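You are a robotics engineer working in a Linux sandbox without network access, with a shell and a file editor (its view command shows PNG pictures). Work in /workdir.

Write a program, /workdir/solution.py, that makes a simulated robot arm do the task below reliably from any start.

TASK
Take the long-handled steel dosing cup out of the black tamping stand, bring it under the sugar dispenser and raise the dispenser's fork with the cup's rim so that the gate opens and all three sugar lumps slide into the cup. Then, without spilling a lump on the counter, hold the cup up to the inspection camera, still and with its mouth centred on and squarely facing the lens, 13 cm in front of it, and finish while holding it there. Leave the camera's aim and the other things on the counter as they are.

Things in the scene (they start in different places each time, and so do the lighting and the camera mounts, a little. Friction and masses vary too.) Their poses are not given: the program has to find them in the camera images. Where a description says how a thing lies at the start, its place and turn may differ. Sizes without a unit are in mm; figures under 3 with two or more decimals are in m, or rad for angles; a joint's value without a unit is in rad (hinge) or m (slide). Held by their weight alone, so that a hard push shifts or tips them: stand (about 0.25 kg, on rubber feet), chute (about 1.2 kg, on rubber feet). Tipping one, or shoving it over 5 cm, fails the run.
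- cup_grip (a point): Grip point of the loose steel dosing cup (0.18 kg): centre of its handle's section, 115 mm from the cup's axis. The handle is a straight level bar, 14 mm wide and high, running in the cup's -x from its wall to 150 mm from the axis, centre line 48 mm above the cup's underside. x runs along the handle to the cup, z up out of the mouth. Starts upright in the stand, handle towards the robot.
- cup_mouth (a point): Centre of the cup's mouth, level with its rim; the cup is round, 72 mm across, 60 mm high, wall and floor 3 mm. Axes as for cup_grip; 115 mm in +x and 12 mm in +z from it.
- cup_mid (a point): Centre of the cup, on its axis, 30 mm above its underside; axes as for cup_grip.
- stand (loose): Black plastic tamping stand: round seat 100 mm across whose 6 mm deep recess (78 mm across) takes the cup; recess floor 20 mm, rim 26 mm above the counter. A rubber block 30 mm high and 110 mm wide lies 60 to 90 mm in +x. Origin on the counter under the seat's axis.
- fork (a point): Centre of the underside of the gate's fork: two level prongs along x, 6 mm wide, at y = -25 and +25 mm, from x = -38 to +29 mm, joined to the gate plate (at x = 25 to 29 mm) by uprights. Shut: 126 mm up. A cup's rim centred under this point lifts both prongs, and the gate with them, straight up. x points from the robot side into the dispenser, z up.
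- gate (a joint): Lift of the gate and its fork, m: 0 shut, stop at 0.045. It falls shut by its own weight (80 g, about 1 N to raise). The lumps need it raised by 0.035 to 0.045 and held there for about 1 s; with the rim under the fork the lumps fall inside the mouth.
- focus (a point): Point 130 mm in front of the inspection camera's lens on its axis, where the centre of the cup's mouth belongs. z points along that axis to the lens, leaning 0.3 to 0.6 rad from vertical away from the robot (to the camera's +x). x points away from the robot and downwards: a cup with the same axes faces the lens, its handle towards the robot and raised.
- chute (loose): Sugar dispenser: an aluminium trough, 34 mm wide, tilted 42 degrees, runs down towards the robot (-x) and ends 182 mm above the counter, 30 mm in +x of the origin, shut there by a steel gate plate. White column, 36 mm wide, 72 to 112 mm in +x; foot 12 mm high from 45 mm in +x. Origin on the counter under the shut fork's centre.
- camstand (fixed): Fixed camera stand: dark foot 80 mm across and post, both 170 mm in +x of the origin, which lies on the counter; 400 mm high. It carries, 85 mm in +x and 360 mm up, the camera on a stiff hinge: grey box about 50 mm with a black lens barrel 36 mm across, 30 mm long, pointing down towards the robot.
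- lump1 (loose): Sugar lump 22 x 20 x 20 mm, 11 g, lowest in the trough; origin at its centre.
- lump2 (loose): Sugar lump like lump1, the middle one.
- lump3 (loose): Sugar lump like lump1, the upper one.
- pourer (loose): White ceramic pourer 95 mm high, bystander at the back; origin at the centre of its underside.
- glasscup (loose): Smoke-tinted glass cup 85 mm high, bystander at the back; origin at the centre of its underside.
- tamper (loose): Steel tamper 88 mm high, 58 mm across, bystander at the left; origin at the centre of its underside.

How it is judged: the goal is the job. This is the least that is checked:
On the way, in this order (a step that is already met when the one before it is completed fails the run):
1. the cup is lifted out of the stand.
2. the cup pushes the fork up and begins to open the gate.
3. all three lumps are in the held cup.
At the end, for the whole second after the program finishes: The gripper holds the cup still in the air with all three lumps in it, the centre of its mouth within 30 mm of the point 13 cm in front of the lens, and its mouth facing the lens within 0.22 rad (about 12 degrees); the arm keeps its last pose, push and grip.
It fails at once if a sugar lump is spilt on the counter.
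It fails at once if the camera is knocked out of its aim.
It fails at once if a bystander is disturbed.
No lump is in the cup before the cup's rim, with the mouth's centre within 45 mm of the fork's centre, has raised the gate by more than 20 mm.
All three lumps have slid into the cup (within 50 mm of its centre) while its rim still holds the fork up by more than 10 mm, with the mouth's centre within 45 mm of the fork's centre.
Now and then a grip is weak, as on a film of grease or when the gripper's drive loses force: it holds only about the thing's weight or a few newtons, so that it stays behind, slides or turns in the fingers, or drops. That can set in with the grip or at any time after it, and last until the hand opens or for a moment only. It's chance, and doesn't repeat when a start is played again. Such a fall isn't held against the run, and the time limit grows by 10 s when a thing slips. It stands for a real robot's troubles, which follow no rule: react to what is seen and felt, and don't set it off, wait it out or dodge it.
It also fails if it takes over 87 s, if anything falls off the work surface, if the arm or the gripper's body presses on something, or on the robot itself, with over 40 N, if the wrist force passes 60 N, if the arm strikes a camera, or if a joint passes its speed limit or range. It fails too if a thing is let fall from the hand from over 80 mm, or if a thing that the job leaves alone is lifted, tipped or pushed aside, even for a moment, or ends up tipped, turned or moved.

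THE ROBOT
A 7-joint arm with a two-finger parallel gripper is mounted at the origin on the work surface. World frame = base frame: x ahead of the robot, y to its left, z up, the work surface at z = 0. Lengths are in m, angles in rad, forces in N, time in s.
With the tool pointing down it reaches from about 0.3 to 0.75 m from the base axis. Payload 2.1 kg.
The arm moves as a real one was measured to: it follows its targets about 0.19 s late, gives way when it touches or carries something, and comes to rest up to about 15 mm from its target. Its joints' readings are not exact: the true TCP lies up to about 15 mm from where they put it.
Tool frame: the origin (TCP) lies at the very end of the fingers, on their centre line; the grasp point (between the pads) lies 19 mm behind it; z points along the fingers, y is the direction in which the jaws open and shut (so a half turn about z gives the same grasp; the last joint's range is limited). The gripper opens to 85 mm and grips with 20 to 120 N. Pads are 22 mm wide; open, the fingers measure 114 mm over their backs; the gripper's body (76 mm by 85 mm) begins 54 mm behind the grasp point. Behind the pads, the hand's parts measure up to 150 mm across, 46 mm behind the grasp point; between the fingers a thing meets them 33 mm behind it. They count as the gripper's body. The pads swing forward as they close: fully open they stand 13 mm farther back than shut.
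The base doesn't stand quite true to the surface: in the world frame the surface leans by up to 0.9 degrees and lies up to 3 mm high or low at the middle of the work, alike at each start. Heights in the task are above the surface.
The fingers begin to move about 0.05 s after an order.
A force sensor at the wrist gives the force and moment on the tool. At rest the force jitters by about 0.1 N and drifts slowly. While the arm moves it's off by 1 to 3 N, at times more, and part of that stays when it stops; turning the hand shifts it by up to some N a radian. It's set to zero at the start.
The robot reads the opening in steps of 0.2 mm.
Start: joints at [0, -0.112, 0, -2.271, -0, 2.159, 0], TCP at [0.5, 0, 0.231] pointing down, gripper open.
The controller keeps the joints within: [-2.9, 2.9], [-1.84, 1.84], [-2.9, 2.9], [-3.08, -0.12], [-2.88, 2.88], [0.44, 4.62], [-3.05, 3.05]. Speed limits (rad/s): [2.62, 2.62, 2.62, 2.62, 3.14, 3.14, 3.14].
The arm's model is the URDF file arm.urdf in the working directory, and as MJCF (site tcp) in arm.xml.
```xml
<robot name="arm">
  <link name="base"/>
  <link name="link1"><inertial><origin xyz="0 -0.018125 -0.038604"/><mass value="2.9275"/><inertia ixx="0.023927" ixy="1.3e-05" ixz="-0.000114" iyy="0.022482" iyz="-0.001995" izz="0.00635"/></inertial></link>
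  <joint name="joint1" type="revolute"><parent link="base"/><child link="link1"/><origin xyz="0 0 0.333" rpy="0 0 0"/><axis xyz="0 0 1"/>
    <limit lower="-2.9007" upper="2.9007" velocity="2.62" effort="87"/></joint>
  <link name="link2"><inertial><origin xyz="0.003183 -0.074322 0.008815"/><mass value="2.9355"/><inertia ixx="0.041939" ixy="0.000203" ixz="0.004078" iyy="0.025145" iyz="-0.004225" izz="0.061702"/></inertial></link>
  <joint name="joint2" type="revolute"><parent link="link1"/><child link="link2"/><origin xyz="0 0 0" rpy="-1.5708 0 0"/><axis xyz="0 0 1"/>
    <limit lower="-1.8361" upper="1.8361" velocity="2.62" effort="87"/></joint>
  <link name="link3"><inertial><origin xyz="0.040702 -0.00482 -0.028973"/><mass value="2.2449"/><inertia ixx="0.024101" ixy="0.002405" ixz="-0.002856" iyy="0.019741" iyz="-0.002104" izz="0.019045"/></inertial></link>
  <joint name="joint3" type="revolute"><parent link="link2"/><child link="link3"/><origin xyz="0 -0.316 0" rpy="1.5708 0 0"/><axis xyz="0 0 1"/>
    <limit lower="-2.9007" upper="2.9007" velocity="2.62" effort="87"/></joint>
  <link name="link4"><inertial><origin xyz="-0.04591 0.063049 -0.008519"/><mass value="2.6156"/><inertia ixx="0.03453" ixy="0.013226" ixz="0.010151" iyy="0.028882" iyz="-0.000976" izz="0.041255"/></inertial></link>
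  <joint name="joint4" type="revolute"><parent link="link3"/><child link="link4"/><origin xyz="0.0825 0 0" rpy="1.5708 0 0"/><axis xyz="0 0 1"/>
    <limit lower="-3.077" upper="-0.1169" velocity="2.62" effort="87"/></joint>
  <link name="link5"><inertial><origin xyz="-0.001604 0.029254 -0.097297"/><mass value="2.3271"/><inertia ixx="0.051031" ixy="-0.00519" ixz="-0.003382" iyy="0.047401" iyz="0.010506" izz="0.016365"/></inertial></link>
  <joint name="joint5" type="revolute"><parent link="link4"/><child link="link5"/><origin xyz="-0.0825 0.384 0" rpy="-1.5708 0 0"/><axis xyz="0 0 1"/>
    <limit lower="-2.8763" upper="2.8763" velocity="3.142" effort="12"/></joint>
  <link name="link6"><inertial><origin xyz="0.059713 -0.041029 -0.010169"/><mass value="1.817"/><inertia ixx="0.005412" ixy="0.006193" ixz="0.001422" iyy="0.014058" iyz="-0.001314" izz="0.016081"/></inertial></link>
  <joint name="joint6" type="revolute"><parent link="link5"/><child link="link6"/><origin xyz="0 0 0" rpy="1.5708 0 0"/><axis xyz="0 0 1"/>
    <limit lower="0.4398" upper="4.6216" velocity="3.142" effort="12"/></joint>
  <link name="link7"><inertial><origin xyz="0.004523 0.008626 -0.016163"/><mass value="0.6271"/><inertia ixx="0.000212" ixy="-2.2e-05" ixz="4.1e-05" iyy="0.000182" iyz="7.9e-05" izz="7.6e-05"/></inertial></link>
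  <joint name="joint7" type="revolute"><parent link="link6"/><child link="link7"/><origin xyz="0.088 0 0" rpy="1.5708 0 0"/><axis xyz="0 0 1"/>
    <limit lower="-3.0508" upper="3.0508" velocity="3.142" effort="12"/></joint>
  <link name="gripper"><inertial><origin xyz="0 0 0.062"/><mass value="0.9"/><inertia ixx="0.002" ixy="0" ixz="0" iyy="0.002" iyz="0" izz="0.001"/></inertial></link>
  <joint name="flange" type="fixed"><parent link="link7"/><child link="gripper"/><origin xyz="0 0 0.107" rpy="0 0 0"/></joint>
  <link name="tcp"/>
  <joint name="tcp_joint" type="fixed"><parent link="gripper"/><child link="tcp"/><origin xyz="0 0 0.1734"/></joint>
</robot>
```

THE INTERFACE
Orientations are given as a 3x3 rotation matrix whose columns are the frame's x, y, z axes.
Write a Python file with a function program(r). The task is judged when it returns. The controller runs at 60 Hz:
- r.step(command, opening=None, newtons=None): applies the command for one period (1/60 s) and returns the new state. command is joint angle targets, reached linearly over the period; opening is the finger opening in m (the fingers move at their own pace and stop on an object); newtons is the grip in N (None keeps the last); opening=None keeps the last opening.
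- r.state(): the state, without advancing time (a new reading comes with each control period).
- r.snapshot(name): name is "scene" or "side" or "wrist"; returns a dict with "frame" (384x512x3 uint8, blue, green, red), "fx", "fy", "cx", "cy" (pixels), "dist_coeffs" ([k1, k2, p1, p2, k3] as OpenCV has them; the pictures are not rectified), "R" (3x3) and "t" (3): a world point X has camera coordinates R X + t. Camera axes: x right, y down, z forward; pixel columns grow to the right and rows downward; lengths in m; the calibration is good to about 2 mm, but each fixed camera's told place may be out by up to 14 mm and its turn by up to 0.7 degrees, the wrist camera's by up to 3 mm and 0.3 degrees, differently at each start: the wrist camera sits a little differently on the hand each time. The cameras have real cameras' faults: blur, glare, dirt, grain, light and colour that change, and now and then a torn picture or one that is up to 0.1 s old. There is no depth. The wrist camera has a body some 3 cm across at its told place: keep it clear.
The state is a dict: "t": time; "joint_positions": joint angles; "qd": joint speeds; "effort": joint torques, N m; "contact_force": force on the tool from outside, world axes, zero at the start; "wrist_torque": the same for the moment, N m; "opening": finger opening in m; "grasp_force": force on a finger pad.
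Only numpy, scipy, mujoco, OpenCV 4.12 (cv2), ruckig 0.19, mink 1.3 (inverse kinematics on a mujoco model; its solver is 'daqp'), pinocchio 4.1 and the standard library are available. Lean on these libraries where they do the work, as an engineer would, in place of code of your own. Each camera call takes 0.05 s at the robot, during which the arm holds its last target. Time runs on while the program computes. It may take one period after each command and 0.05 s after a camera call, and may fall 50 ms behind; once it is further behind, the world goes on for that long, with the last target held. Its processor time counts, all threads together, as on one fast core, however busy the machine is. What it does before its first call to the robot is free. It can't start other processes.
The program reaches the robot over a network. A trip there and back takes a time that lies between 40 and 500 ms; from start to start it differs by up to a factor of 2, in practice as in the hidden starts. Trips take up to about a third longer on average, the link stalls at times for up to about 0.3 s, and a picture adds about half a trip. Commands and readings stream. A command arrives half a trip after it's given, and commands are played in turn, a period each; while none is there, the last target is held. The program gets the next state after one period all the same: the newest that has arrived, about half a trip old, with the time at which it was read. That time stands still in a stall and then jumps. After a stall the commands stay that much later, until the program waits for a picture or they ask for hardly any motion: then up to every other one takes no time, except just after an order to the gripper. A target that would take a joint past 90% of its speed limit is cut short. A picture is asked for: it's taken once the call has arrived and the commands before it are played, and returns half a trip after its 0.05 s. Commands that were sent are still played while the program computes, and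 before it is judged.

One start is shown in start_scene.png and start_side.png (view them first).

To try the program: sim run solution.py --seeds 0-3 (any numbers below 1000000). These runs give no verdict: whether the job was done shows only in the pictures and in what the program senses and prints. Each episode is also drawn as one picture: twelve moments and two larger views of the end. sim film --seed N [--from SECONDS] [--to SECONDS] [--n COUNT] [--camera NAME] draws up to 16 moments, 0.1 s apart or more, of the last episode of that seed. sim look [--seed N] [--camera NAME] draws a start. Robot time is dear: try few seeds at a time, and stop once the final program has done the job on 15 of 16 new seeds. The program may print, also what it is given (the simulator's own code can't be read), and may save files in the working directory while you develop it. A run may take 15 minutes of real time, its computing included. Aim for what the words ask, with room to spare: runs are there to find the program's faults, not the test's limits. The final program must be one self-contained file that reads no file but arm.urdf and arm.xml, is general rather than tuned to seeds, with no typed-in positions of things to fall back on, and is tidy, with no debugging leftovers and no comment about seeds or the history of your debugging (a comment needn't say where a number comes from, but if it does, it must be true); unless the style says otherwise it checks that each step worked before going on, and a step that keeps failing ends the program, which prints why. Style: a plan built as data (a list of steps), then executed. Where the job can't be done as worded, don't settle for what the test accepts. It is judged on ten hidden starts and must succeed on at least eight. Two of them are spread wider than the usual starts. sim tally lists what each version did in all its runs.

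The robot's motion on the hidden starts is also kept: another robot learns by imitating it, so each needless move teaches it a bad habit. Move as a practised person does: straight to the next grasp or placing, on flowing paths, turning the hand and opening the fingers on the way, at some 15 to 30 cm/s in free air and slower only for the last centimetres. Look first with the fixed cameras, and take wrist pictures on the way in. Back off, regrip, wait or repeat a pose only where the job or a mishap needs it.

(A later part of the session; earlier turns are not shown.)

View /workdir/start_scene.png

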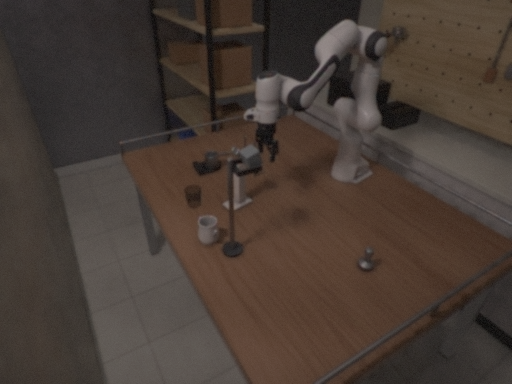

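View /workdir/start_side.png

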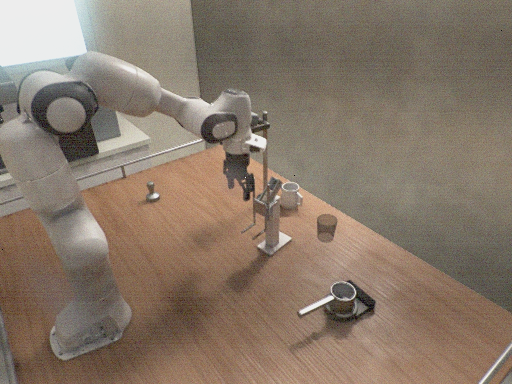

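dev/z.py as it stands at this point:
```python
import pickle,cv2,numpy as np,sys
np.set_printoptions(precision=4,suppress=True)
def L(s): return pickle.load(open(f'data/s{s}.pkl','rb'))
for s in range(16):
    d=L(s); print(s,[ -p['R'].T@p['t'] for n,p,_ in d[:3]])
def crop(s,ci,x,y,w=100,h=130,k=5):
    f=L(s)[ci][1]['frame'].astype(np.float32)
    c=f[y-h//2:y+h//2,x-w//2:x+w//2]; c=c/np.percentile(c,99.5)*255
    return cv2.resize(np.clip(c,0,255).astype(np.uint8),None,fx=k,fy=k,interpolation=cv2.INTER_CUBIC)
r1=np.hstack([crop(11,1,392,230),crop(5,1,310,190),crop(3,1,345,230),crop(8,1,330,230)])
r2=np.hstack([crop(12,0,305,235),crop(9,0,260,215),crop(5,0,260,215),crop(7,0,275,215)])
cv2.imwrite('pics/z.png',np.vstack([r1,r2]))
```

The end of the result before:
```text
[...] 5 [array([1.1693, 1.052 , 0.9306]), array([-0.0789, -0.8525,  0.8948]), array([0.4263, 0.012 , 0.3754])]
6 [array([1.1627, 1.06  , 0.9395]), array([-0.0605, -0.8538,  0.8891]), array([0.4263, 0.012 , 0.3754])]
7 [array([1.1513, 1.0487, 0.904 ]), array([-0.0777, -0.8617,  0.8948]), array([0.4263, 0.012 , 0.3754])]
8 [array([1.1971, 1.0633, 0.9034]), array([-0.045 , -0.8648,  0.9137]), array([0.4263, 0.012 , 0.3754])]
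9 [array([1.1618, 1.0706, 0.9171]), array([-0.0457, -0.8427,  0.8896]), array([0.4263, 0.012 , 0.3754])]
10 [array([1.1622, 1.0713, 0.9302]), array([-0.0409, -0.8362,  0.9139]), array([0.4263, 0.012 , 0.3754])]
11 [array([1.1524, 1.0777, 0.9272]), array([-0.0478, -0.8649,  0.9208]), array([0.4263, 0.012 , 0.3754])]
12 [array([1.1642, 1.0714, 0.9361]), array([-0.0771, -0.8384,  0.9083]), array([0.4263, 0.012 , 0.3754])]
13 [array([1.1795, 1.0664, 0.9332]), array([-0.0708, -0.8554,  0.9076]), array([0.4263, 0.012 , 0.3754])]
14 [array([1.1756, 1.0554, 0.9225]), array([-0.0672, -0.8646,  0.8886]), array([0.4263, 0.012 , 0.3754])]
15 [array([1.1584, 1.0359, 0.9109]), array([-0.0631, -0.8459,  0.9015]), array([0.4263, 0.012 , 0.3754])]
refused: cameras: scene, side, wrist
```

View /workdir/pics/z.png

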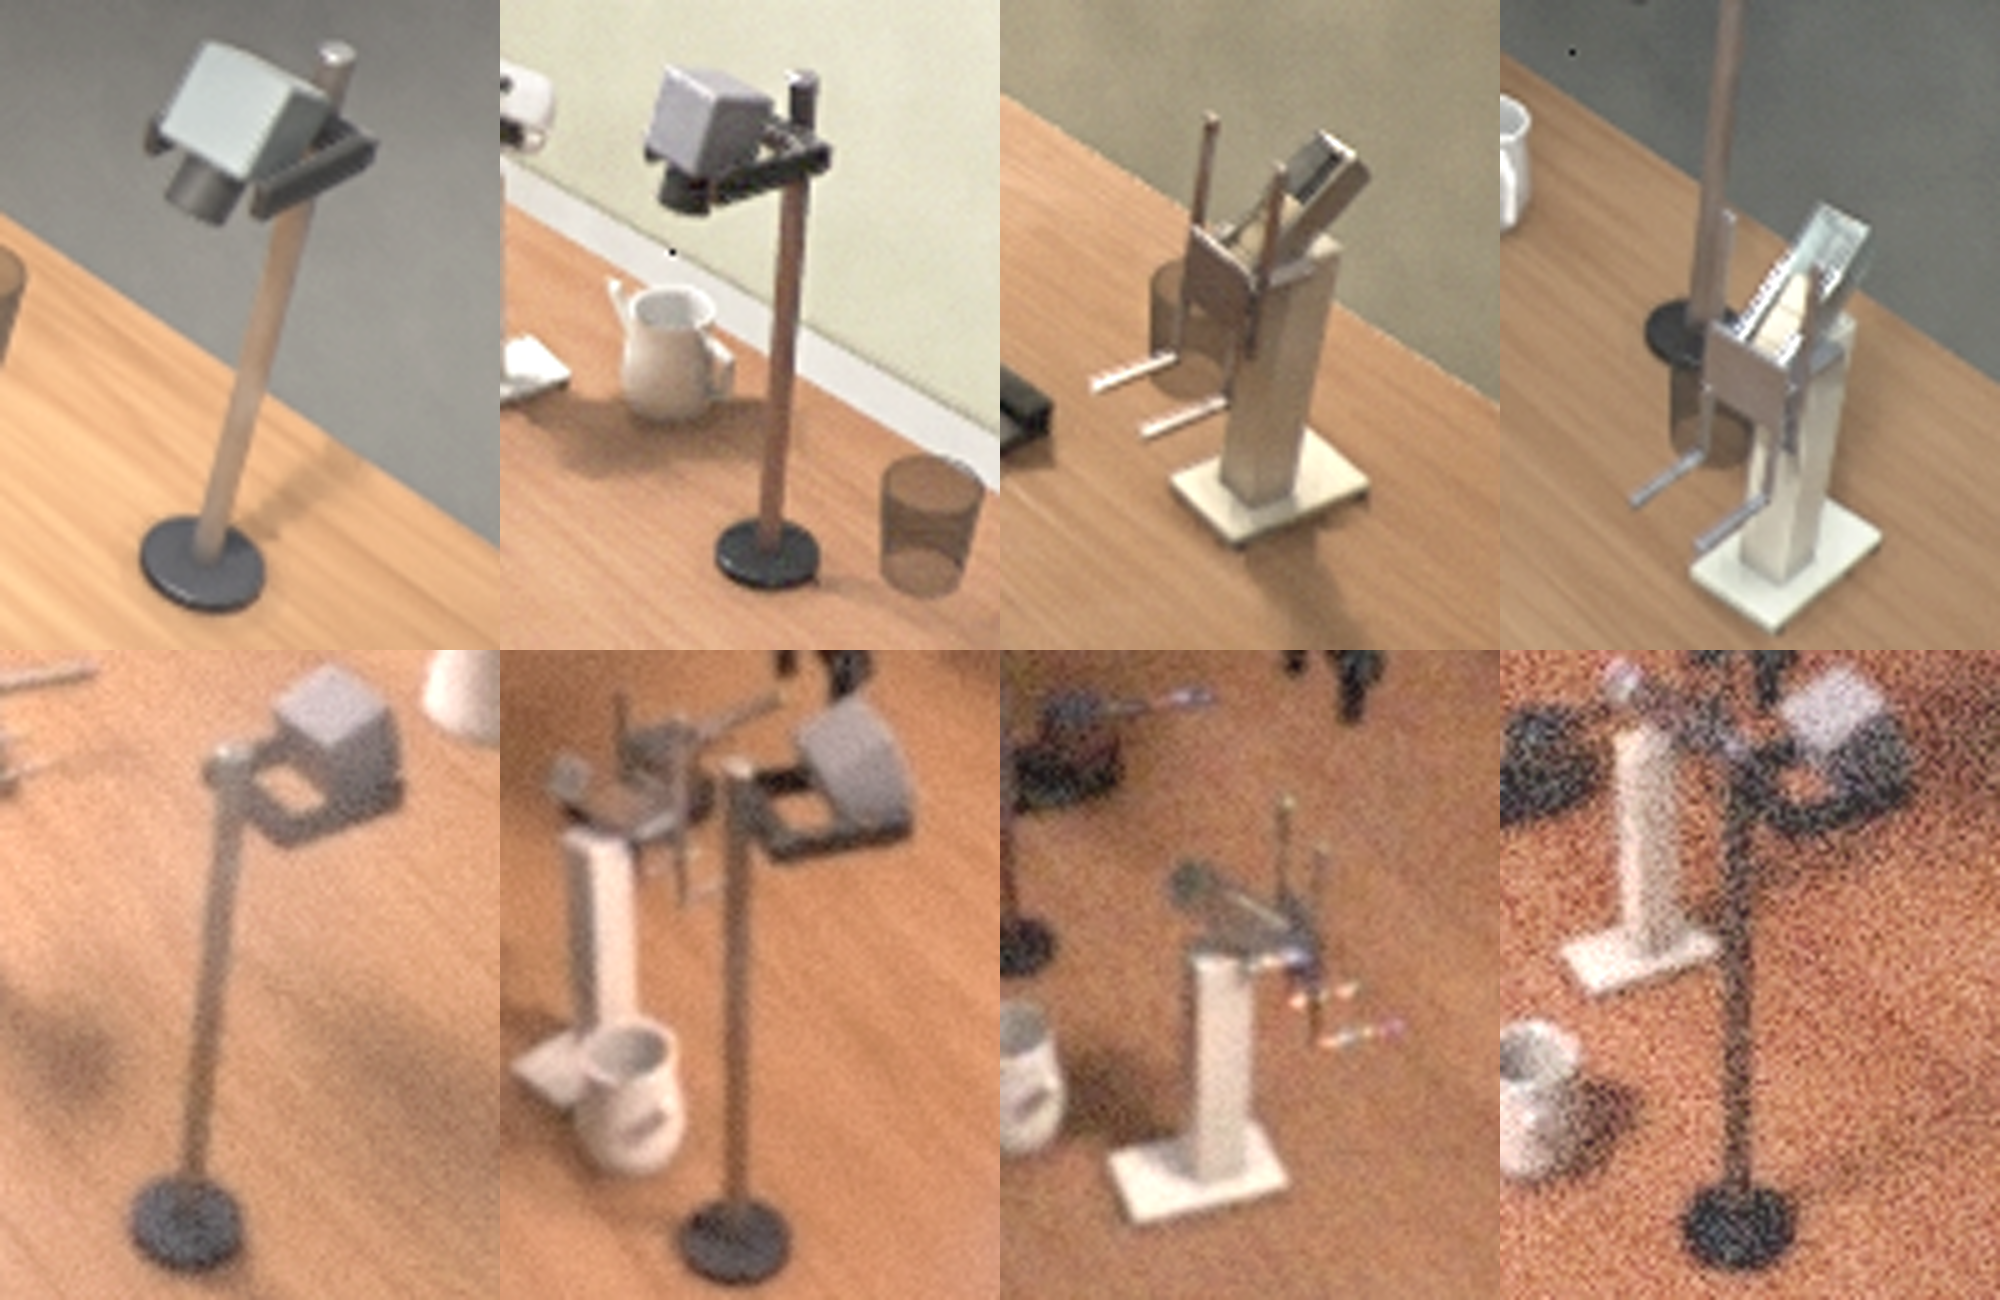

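```bash
cd /workdir; cat > dev/kin.py <<'E'
import numpy as np, mujoco, pickle, cv2
from scipy.spatial.transform import Rotation as Rot
np.set_printoptions(precision=4,suppress=True,linewidth=160)
M=mujoco.MjModel.from_xml_path('/workdir/arm.xml'); D=mujoco.MjData(M)
Q0=np.array([0,-0.112,0,-2.271,0,2.159,0.])
def fk(q):
    D.qpos[:]=q; mujoco.mj_kinematics(M,D); return D.site_xpos[0].copy(),D.site_xmat[0].reshape(3,3).copy()
def ik(p,R,q,n=100):
    q=q.copy(); J=np.zeros((6,7))
    for i in range(n):
        a,B=fk(q); mujoco.mj_comPos(M,D); mujoco.mj_jacSite(M,D,J[:3],J[3:],0)
        e=np.r_[p-a,Rot.from_matrix(R@B.T).as_rotvec()]
        Jp=J.T@np.linalg.inv(J@J.T+1e-4*np.eye(6))
        dq=Jp@e+(np.eye(7)-Jp@J)@(Q0-q)*0.02*(i<n-10)
        q=np.clip(q+dq*min(1,.2/np.abs(dq).max()),M.jnt_range[:,0]+.05,M.jnt_range[:,1]-.05)
    return q,np.abs(e).max()
def back(p,uv,z):
    d=p['R'].T@np.array([(uv[0]-p['cx'])/p['fx'],(uv[1]-p['cy'])/p['fy'],1]); c=-p['R'].T@p['t']
    return c+d*(z-c[2])/d[2]
def L(n): return pickle.load(open(f'/workdir/data/{n}.pkl','rb'))
E
cat > dev/t.py <<'E'
from kin import *
d=L('s11'); p=d[1][1]; w=d[2][1]
print(back(p,(382,278),.01),back(p,(274,207),.012),back(p,(281,229),.08), back(p,(258,250),.07))
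a,B=fk(d[2][2]['joint_positions']); print(a,B)
print(B.T@(-w['R'].T@w['t']-a), B.T@w['R'].T)
print(back(w,(181,282),.08),back(w,(96,114),.075))
E
python dev/t.py
```

```text
[ 0.7743 -0.3727  0.01  ] [0.7136 0.1513 0.012 ] [ 0.5977 -0.0488  0.08  ] [ 0.4733 -0.0856  0.07  ]
[ 0.5005 -0.      0.2319] [[ 1.      0.      0.0013]
 [ 0.     -1.      0.    ]
 [ 0.0013 -0.     -1.    ]]
[-0.074  -0.012  -0.1436] [[-0.0004  0.957   0.29  ]
 [-1.     -0.0003 -0.0003]
 [-0.0001 -0.29    0.957 ]]
[ 0.6138 -0.0499  0.08  ] [ 0.47   -0.1083  0.075 ]
```

```bash
cd /workdir; cat > dev/survey_plan.py <<'E'
from kin import *
def tool(psi,b): return Rot.from_euler('ZY',[psi,-b]).as_matrix()@np.diag([1.,-1,-1])
def view(tg,psi,deg,dist):
    a=np.radians(deg); d=np.array([np.cos(psi)*np.sin(a),np.sin(psi)*np.sin(a),-np.cos(a)])
    R=tool(psi,a-np.radians(11)); c=np.array(tg)-dist*d
    return c-R@np.array([-.074,-.012,-.1436]),R
H=(0.71,-0.335,0.37); C=(0.69,0.14,0.14); U=(0.59,-0.06,0.05)
V=[view(U,.3,20,.36),view(U,-1.0,40,.36),None,view(C,.3,58,.43),view((.66,.12,.17),.3,45,.33),view(C,1.4,50,.43),view(C,.4,20,.45),view(C,-.7,50,.43),None,
   view(H,-1.55,60,.30),view(H,-.45,25,.30),view(H,-.45,75,.32),view(H,.55,65,.30),view(H,-.45,75,.36),view((.774,-.373,.03),-.45,45,.48)]
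q=Q0; Q=[]
for v in V:
    if v is None: v=(np.array([.45,0,.42]),tool(0,.2))
    q1,e=ik(*v,q,300)
    tc=np.array([fk(q+(q1-q)*s)[0] for s in np.linspace(0,1,20)])
    print(v[0],q1,round(e,4),'minH',np.linalg.norm(tc-H,axis=1).min().round(3),'minC',np.linalg.norm(tc-(.66,.12,.23),axis=1).min().round(3),tc[:,2].min().round(3)); q=q1; Q.append(q.tolist())
open('dev/survey.py','w').write(f'''
import numpy as np,pickle
Q={Q}
def program(r):
    s=r.state(); q=s['joint_positions']; log=[]; pics=[]
    for n in ('side','scene'): pics.append((n,r.snapshot(n),r.state()))
    for q1 in np.array(Q):
        N=int(60*max(1.0,np.abs(q1-q).max()*1.6))
        for i in range(N+45):
            u=min(1,(i+1)/N); c=q+(q1-q)*(10*u**3-15*u**4+6*u**5); log.append((c,r.step(c)))
        q=q1; pics.append(('wrist',r.snapshot('wrist'),r.state()))
    for n in ('side','scene'): pics.append((n,r.snapshot(n),r.state()))
    pickle.dump((pics,log),open('data/survey11.pkl','wb'))
''')
E
python dev/survey_plan.py
```

```text
[ 0.5672 -0.0796  0.258 ] [-0.0748 -0.0239 -0.0897 -2.1378  0.0877  2.2528 -0.5152] 0.0 minH 0.313 minC 0.198 0.231
[0.5275 0.0152 0.2361] [-0.0494 -0.1433  0.2434 -2.381  -0.6226  2.3375  1.613 ] 0.0 minH 0.313 minC 0.169 0.236
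[0.45 0.   0.42] [ 0.0004 -0.5145 -0.0003 -2.2239 -0.0002  1.9095  0.0002] 0.0 minH 0.387 minC 0.169 0.236
[0.4937 0.0667 0.3241] [ 0.3777 -0.6246 -0.2958 -2.8766  0.0292  3.0788 -0.2661] 0.0 minH 0.418 minC 0.198 0.324
[0.5759 0.0814 0.3257] [ 0.1905 -0.2852 -0.0623 -2.4525  0.2082  2.746  -0.3431] 0.0 minH 0.435 minC 0.133 0.324
[ 0.671  -0.0409  0.3514] [-0.4889  0.3968  0.2216 -1.4245  0.5965  1.7002 -1.7942] 0.0 minH 0.297 minC 0.125 0.32
[0.6409 0.1062 0.4326] [ 0.0681  0.1638  0.0903 -1.4535  0.0236  1.769  -0.2468] 0.0 minH 0.297 minC 0.169 0.351
[0.5434 0.2478 0.3514] [ 0.3097 -0.0251  0.3653 -1.9983 -0.7377  2.0046  1.6874] 0.0 minH 0.451 minC 0.172 0.351
[0.45 0.   0.42] [ 0.0006 -0.5145 -0.0005 -2.2239 -0.0003  1.9095  0.0002] 0.0 minH 0.427 minC 0.192 0.351
[ 0.6959 -0.2324  0.4816] [ 0.2687  0.52   -0.4754 -1.0831 -0.6172  1.6867  1.4473] 0.0 minH 0.151 minC 0.305 0.42
[ 0.6866 -0.337   0.5205] [-0.452   0.635  -0.0127 -0.5743  0.0106  1.4568 -0.0094] 0.024 minH 0.114 minC 0.434 0.467
[ 0.5719 -0.2816  0.4564] [-0.4158 -0.293  -0.0362 -2.4923  0.0241  3.3166 -0.0333] 0.0 minH 0.126 minC 0.469 0.456
[ 0.6206 -0.4039  0.4722] [ 1.4217 -1.1184 -1.448  -1.3213 -0.4172  1.9614 -0.9445] 0.0 minH 0.152 minC 0.469 0.456
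[ 0.5371 -0.2648  0.4667] [-0.431  -0.4316 -0.0281 -2.5891 -0.0052  3.2747 -0.0083] 0.0 minH 0.152 minC 0.468 0.467
[ 0.5907 -0.2978  0.2917] [-0.2334 -0.0082 -0.2337 -2.2511  0.0265  2.8364 -0.0405] 0.0 minH 0.137 minC 0.428 0.292
```

```bash
cd /workdir; sed -i 's/view(H,-.45,25,.30)/view(H,-.45,38,.30)/; s/view(H,.55,65,.30)/view(H,.35,62,.30)/' dev/survey_plan.py; python dev/survey_plan.py | tail -6; sim run dev/survey.py --seeds 11 --film; cat > dev/t.py <<'E'
from kin import *
pics,log=L('survey11')
ims=[p['frame'] for n,p,s in pics if n=='wrist']
ims=[im for i,im in enumerate(ims)]+[pics[-2][1]['frame']]
for i,im in enumerate(ims): cv2.putText(im,str(i),(5,25),0,.8,(0,255,0),2)
cv2.imwrite('pics/z.png',np.vstack([np.hstack(ims[i*4:i*4+4]) for i in range(4)]))
E
python dev/t.py
```

View /workdir/pics/z.png

```text
[ 0.6959 -0.2324  0.4816] [ 0.2687  0.52   -0.4754 -1.0831 -0.6172  1.6867  1.4473] 0.0 minH 0.151 minC 0.305 0.42
[ 0.6565 -0.3225  0.512 ] [-0.284   0.2084 -0.2045 -1.3298  0.0584  2.0049 -0.036 ] 0.0 minH 0.114 minC 0.434 0.464
[ 0.5719 -0.2816  0.4564] [-0.4159 -0.293  -0.0362 -2.4923  0.0232  3.3166 -0.0326] 0.0 minH 0.132 minC 0.469 0.456
[ 0.6139 -0.3829  0.478 ] [ 1.2372 -0.9119 -1.4702 -1.6066 -0.3288  2.2231 -0.7791] 0.0 minH 0.152 minC 0.469 0.456
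[ 0.5371 -0.2648  0.4667] [-0.431  -0.4316 -0.0279 -2.5891 -0.0042  3.2747 -0.0091] 0.0 minH 0.152 minC 0.468 0.467
[ 0.5907 -0.2978  0.2917] [-0.2334 -0.0082 -0.2337 -2.2511  0.0265  2.8364 -0.0405] 0.0 minH 0.137 minC 0.428 0.292
seed 11: ran (51.84 s, 0.13 s of it while the program computed)
  peaks (forces smoothed over 0.04 s; joint_speed as a share of its limit): {'wrist_N': 1.77, 'joint_speed': 0.45}
seed 11 drawn, picture: /workdir/pics/film_17_11.png
1 run
```

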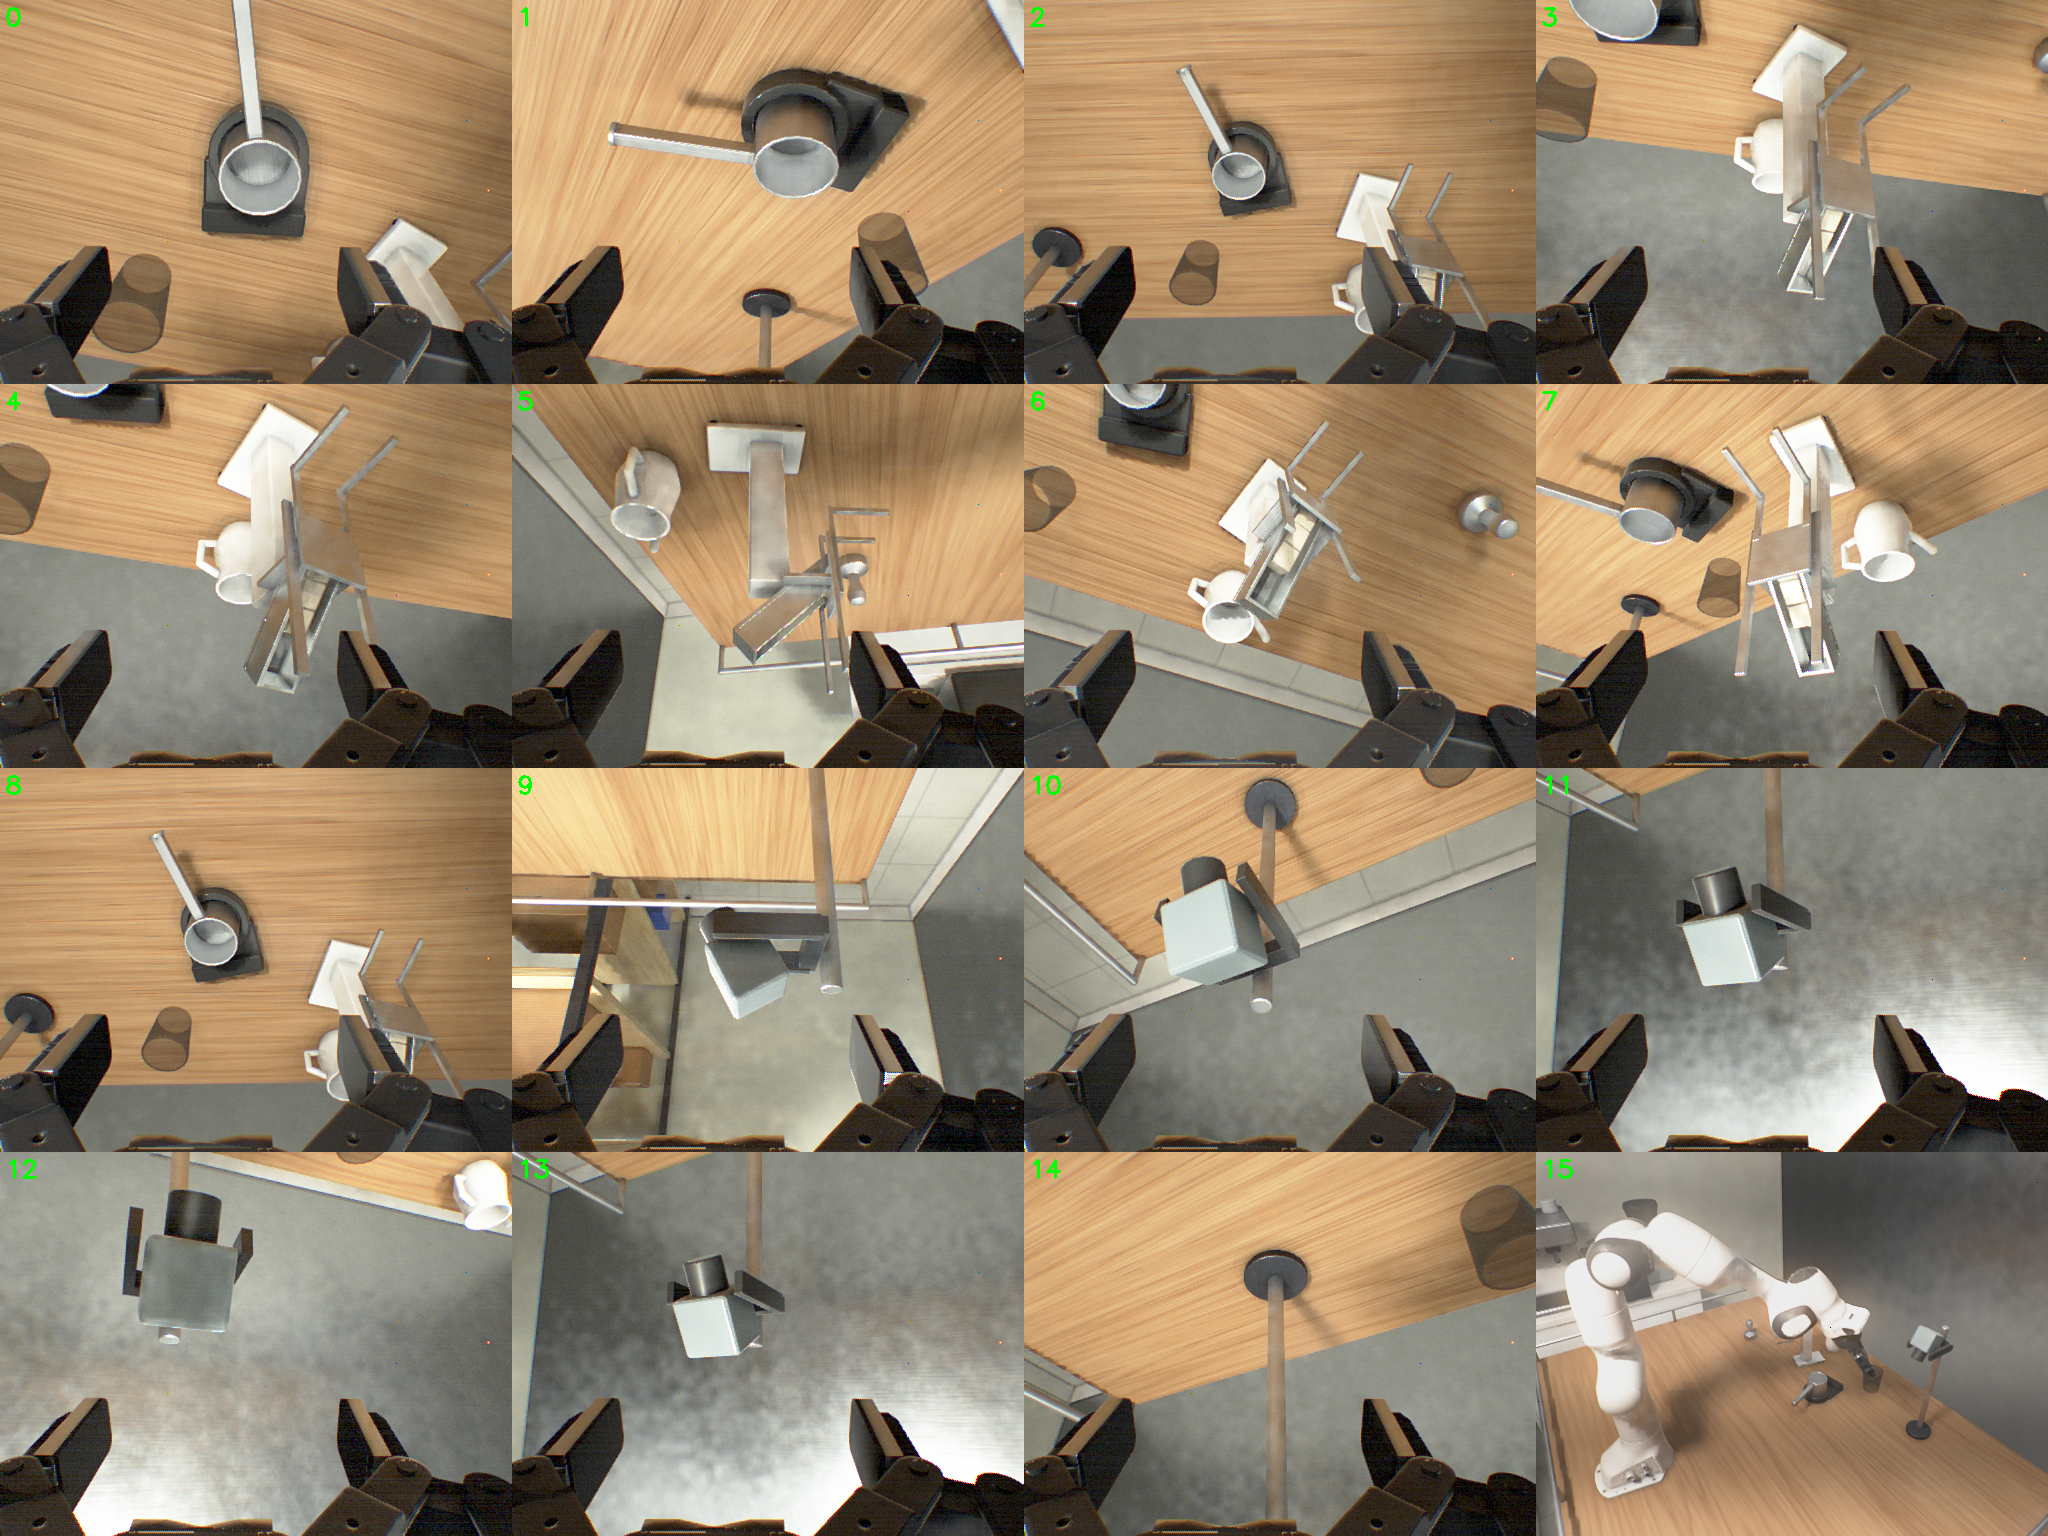

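```bash
cd /workdir; python -c "import matplotlib; print(matplotlib.__version__)"; cat > dev/plot.py <<'E'
import cv2,numpy as np
COL=[(0,0,220),(0,150,0),(220,0,0),(0,150,200),(200,0,200),(150,150,0),(0,0,0)]
def plot(fn,panels,W=1800,H=230,marks=()):
    ims=[]
    for title,t,Y in panels:
        Y=np.asarray(Y,float).reshape(len(t),-1); t=np.asarray(t,float); im=np.full((H,W,3),255,np.uint8)
        lo,hi=np.nanmin(Y),np.nanmax(Y); hi+=1e-9
        X=lambda x:(60+(x-t[0])/(t[-1]-t[0])*(W-70))
        for v in np.linspace(lo,hi,5):
            y=int(H-15-(v-lo)/(hi-lo)*(H-30)); cv2.line(im,(60,y),(W,y),(220,220,220)); cv2.putText(im,f'{v:.3g}',(0,y+4),0,.4,(0,0,0))
        st=max(.5,np.ceil((t[-1]-t[0])/30))
        for x in np.arange(np.ceil(t[0]),t[-1],st): cv2.line(im,(int(X(x)),0),(int(X(x)),H),(230,230,230)); cv2.putText(im,f'{x:g}',(int(X(x)),H-2),0,.4,(0,0,0))
        for x,l in marks: cv2.line(im,(int(X(x)),0),(int(X(x)),H),(150,150,150)); cv2.putText(im,l,(int(X(x)),28),0,.4,(90,90,90))
        for k in range(Y.shape[1]):
            cv2.polylines(im,[(np.c_[X(t),H-15-(Y[:,k]-lo)/(hi-lo)*(H-30)]*8).astype(np.int32)],False,COL[k%7],1,cv2.LINE_AA,3)
        cv2.putText(im,title,(70,14),0,.5,(0,0,0)); ims.append(im)
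    cv2.imwrite(fn,np.vstack(ims))
E
cat > dev/t.py <<'E'
from kin import *; from plot import plot
pics,log=L('survey11')
t=np.array([s['t'] for c,s in log]); C=np.array([c for c,s in log]); Q=np.array([s['joint_positions'] for c,s in log])
F=np.array([s['contact_force'] for c,s in log]); T=np.array([s['wrist_torque'] for c,s in log])
P=np.array([fk(q)[0] for q in Q]); PC=np.array([fk(q)[0] for q in C])
n=1300
plot('pics/z.png',[('q',t[:n],Q[:n]),('q-c clipped',t[:n],np.clip(Q-C,-.03,.03)[:n]),('p-pc',t[:n],np.clip(P-PC,-.02,.02)[:n]),('F',t[:n],F[:n]),('T',t[:n],T[:n])])
for n,p,s in pics:
    if n=='wrist':
        a,B=fk(s['joint_positions']); i=np.searchsorted(t,s['t'])-1
        print(B.T@(-p['R'].T@p['t']-a),(s['joint_positions']-C[i])*1000,(a-PC[i])*1000)
E
python dev/t.py
```

View /workdir/pics/z.png

```text
[-0.074  -0.012  -0.1436] [  1.0063  -9.4684   0.4898  -4.6512 -23.4913 -16.5196  22.5851] [-6.036  -1.6531  0.7716]
[-0.074  -0.012  -0.1436] [ -2.7121  26.3627   0.5508  32.409   17.3428 -28.7346 -25.3627] [ 3.5645 -1.6758 -1.5692]
[-0.074  -0.012  -0.1436] [-12.7674  12.3646  14.3141  -1.7926 -20.7505  26.5106  17.9894] [ 7.4546 -4.3006 -2.7031]
[-0.074  -0.012  -0.1436] [-15.9597  26.3043  13.8369  25.9915 -27.5672 -21.4719  30.5681] [ 5.4385 -1.5071 -1.4696]
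[-0.074  -0.012  -0.1436] [ 15.3515   1.9158 -13.583   -9.5958 -28.0702  29.3704  27.1009] [ 2.1341 -0.6461 -0.4897]
[-0.0739 -0.012  -0.1436] [ 12.9058 -15.5004  -8.5407 -21.7514 -15.3033  25.7577  13.7083] [-0.0948 -0.8693 -3.0248]
[-0.074  -0.012  -0.1436] [-15.7081  19.8077  13.176   28.5358  15.6235 -23.7118 -18.6981] [ 1.0411  1.9502 -0.7965]
[-0.0739 -0.012  -0.1436] [ -2.6473  26.1162   1.4859  35.3354  14.6714 -30.1922 -24.0864] [ 3.1365 -0.4185 -1.2385]
[-0.074  -0.012  -0.1436] [  8.1391  26.3056   1.2603  21.1986 -23.865   13.1707  23.2833] [10.586  -1.2435  1.3129]
[-0.0739 -0.012  -0.1436] [ -8.7857 -16.7215  12.0886 -23.0553   9.4115  24.1911 -15.0005] [ 1.8734  0.5165 -3.3985]
[-0.074  -0.012  -0.1436] [ 13.1224  27.2782 -12.4357  42.5361 -22.1683 -27.7613  21.6593] [ 2.4195 -3.0025 -0.169 ]
[-0.074  -0.012  -0.1436] [ 15.9667  20.7869  -9.5462  27.9154  13.0206 -20.235    4.6165] [ 7.6564 -0.9864 -1.1829]
[-0.074  -0.012  -0.1436] [-14.9403  23.5868   1.2274 -22.3856  19.2263  27.9821  10.8257] [0.9311 3.5097 3.113 ]
[-0.074  -0.012  -0.1436] [ 13.2145   3.0064 -14.0413  16.1392 -19.3156 -27.7017  -7.7317] [2.6881 0.5646 0.6463]
[-0.074  -0.012  -0.1436] [-15.6524   3.255   15.3221  -8.1544 -26.2752  28.7277  23.68  ] [ 1.8076 -1.211  -0.1892]
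Traceback (most recent call last):
  File "<string>", line 1, in <module>
    import matplotlib; print(matplotlib.__version__)
    ^^^^^^^^^^^^^^^^^
ModuleNotFoundError: No module named 'matplotlib'
```

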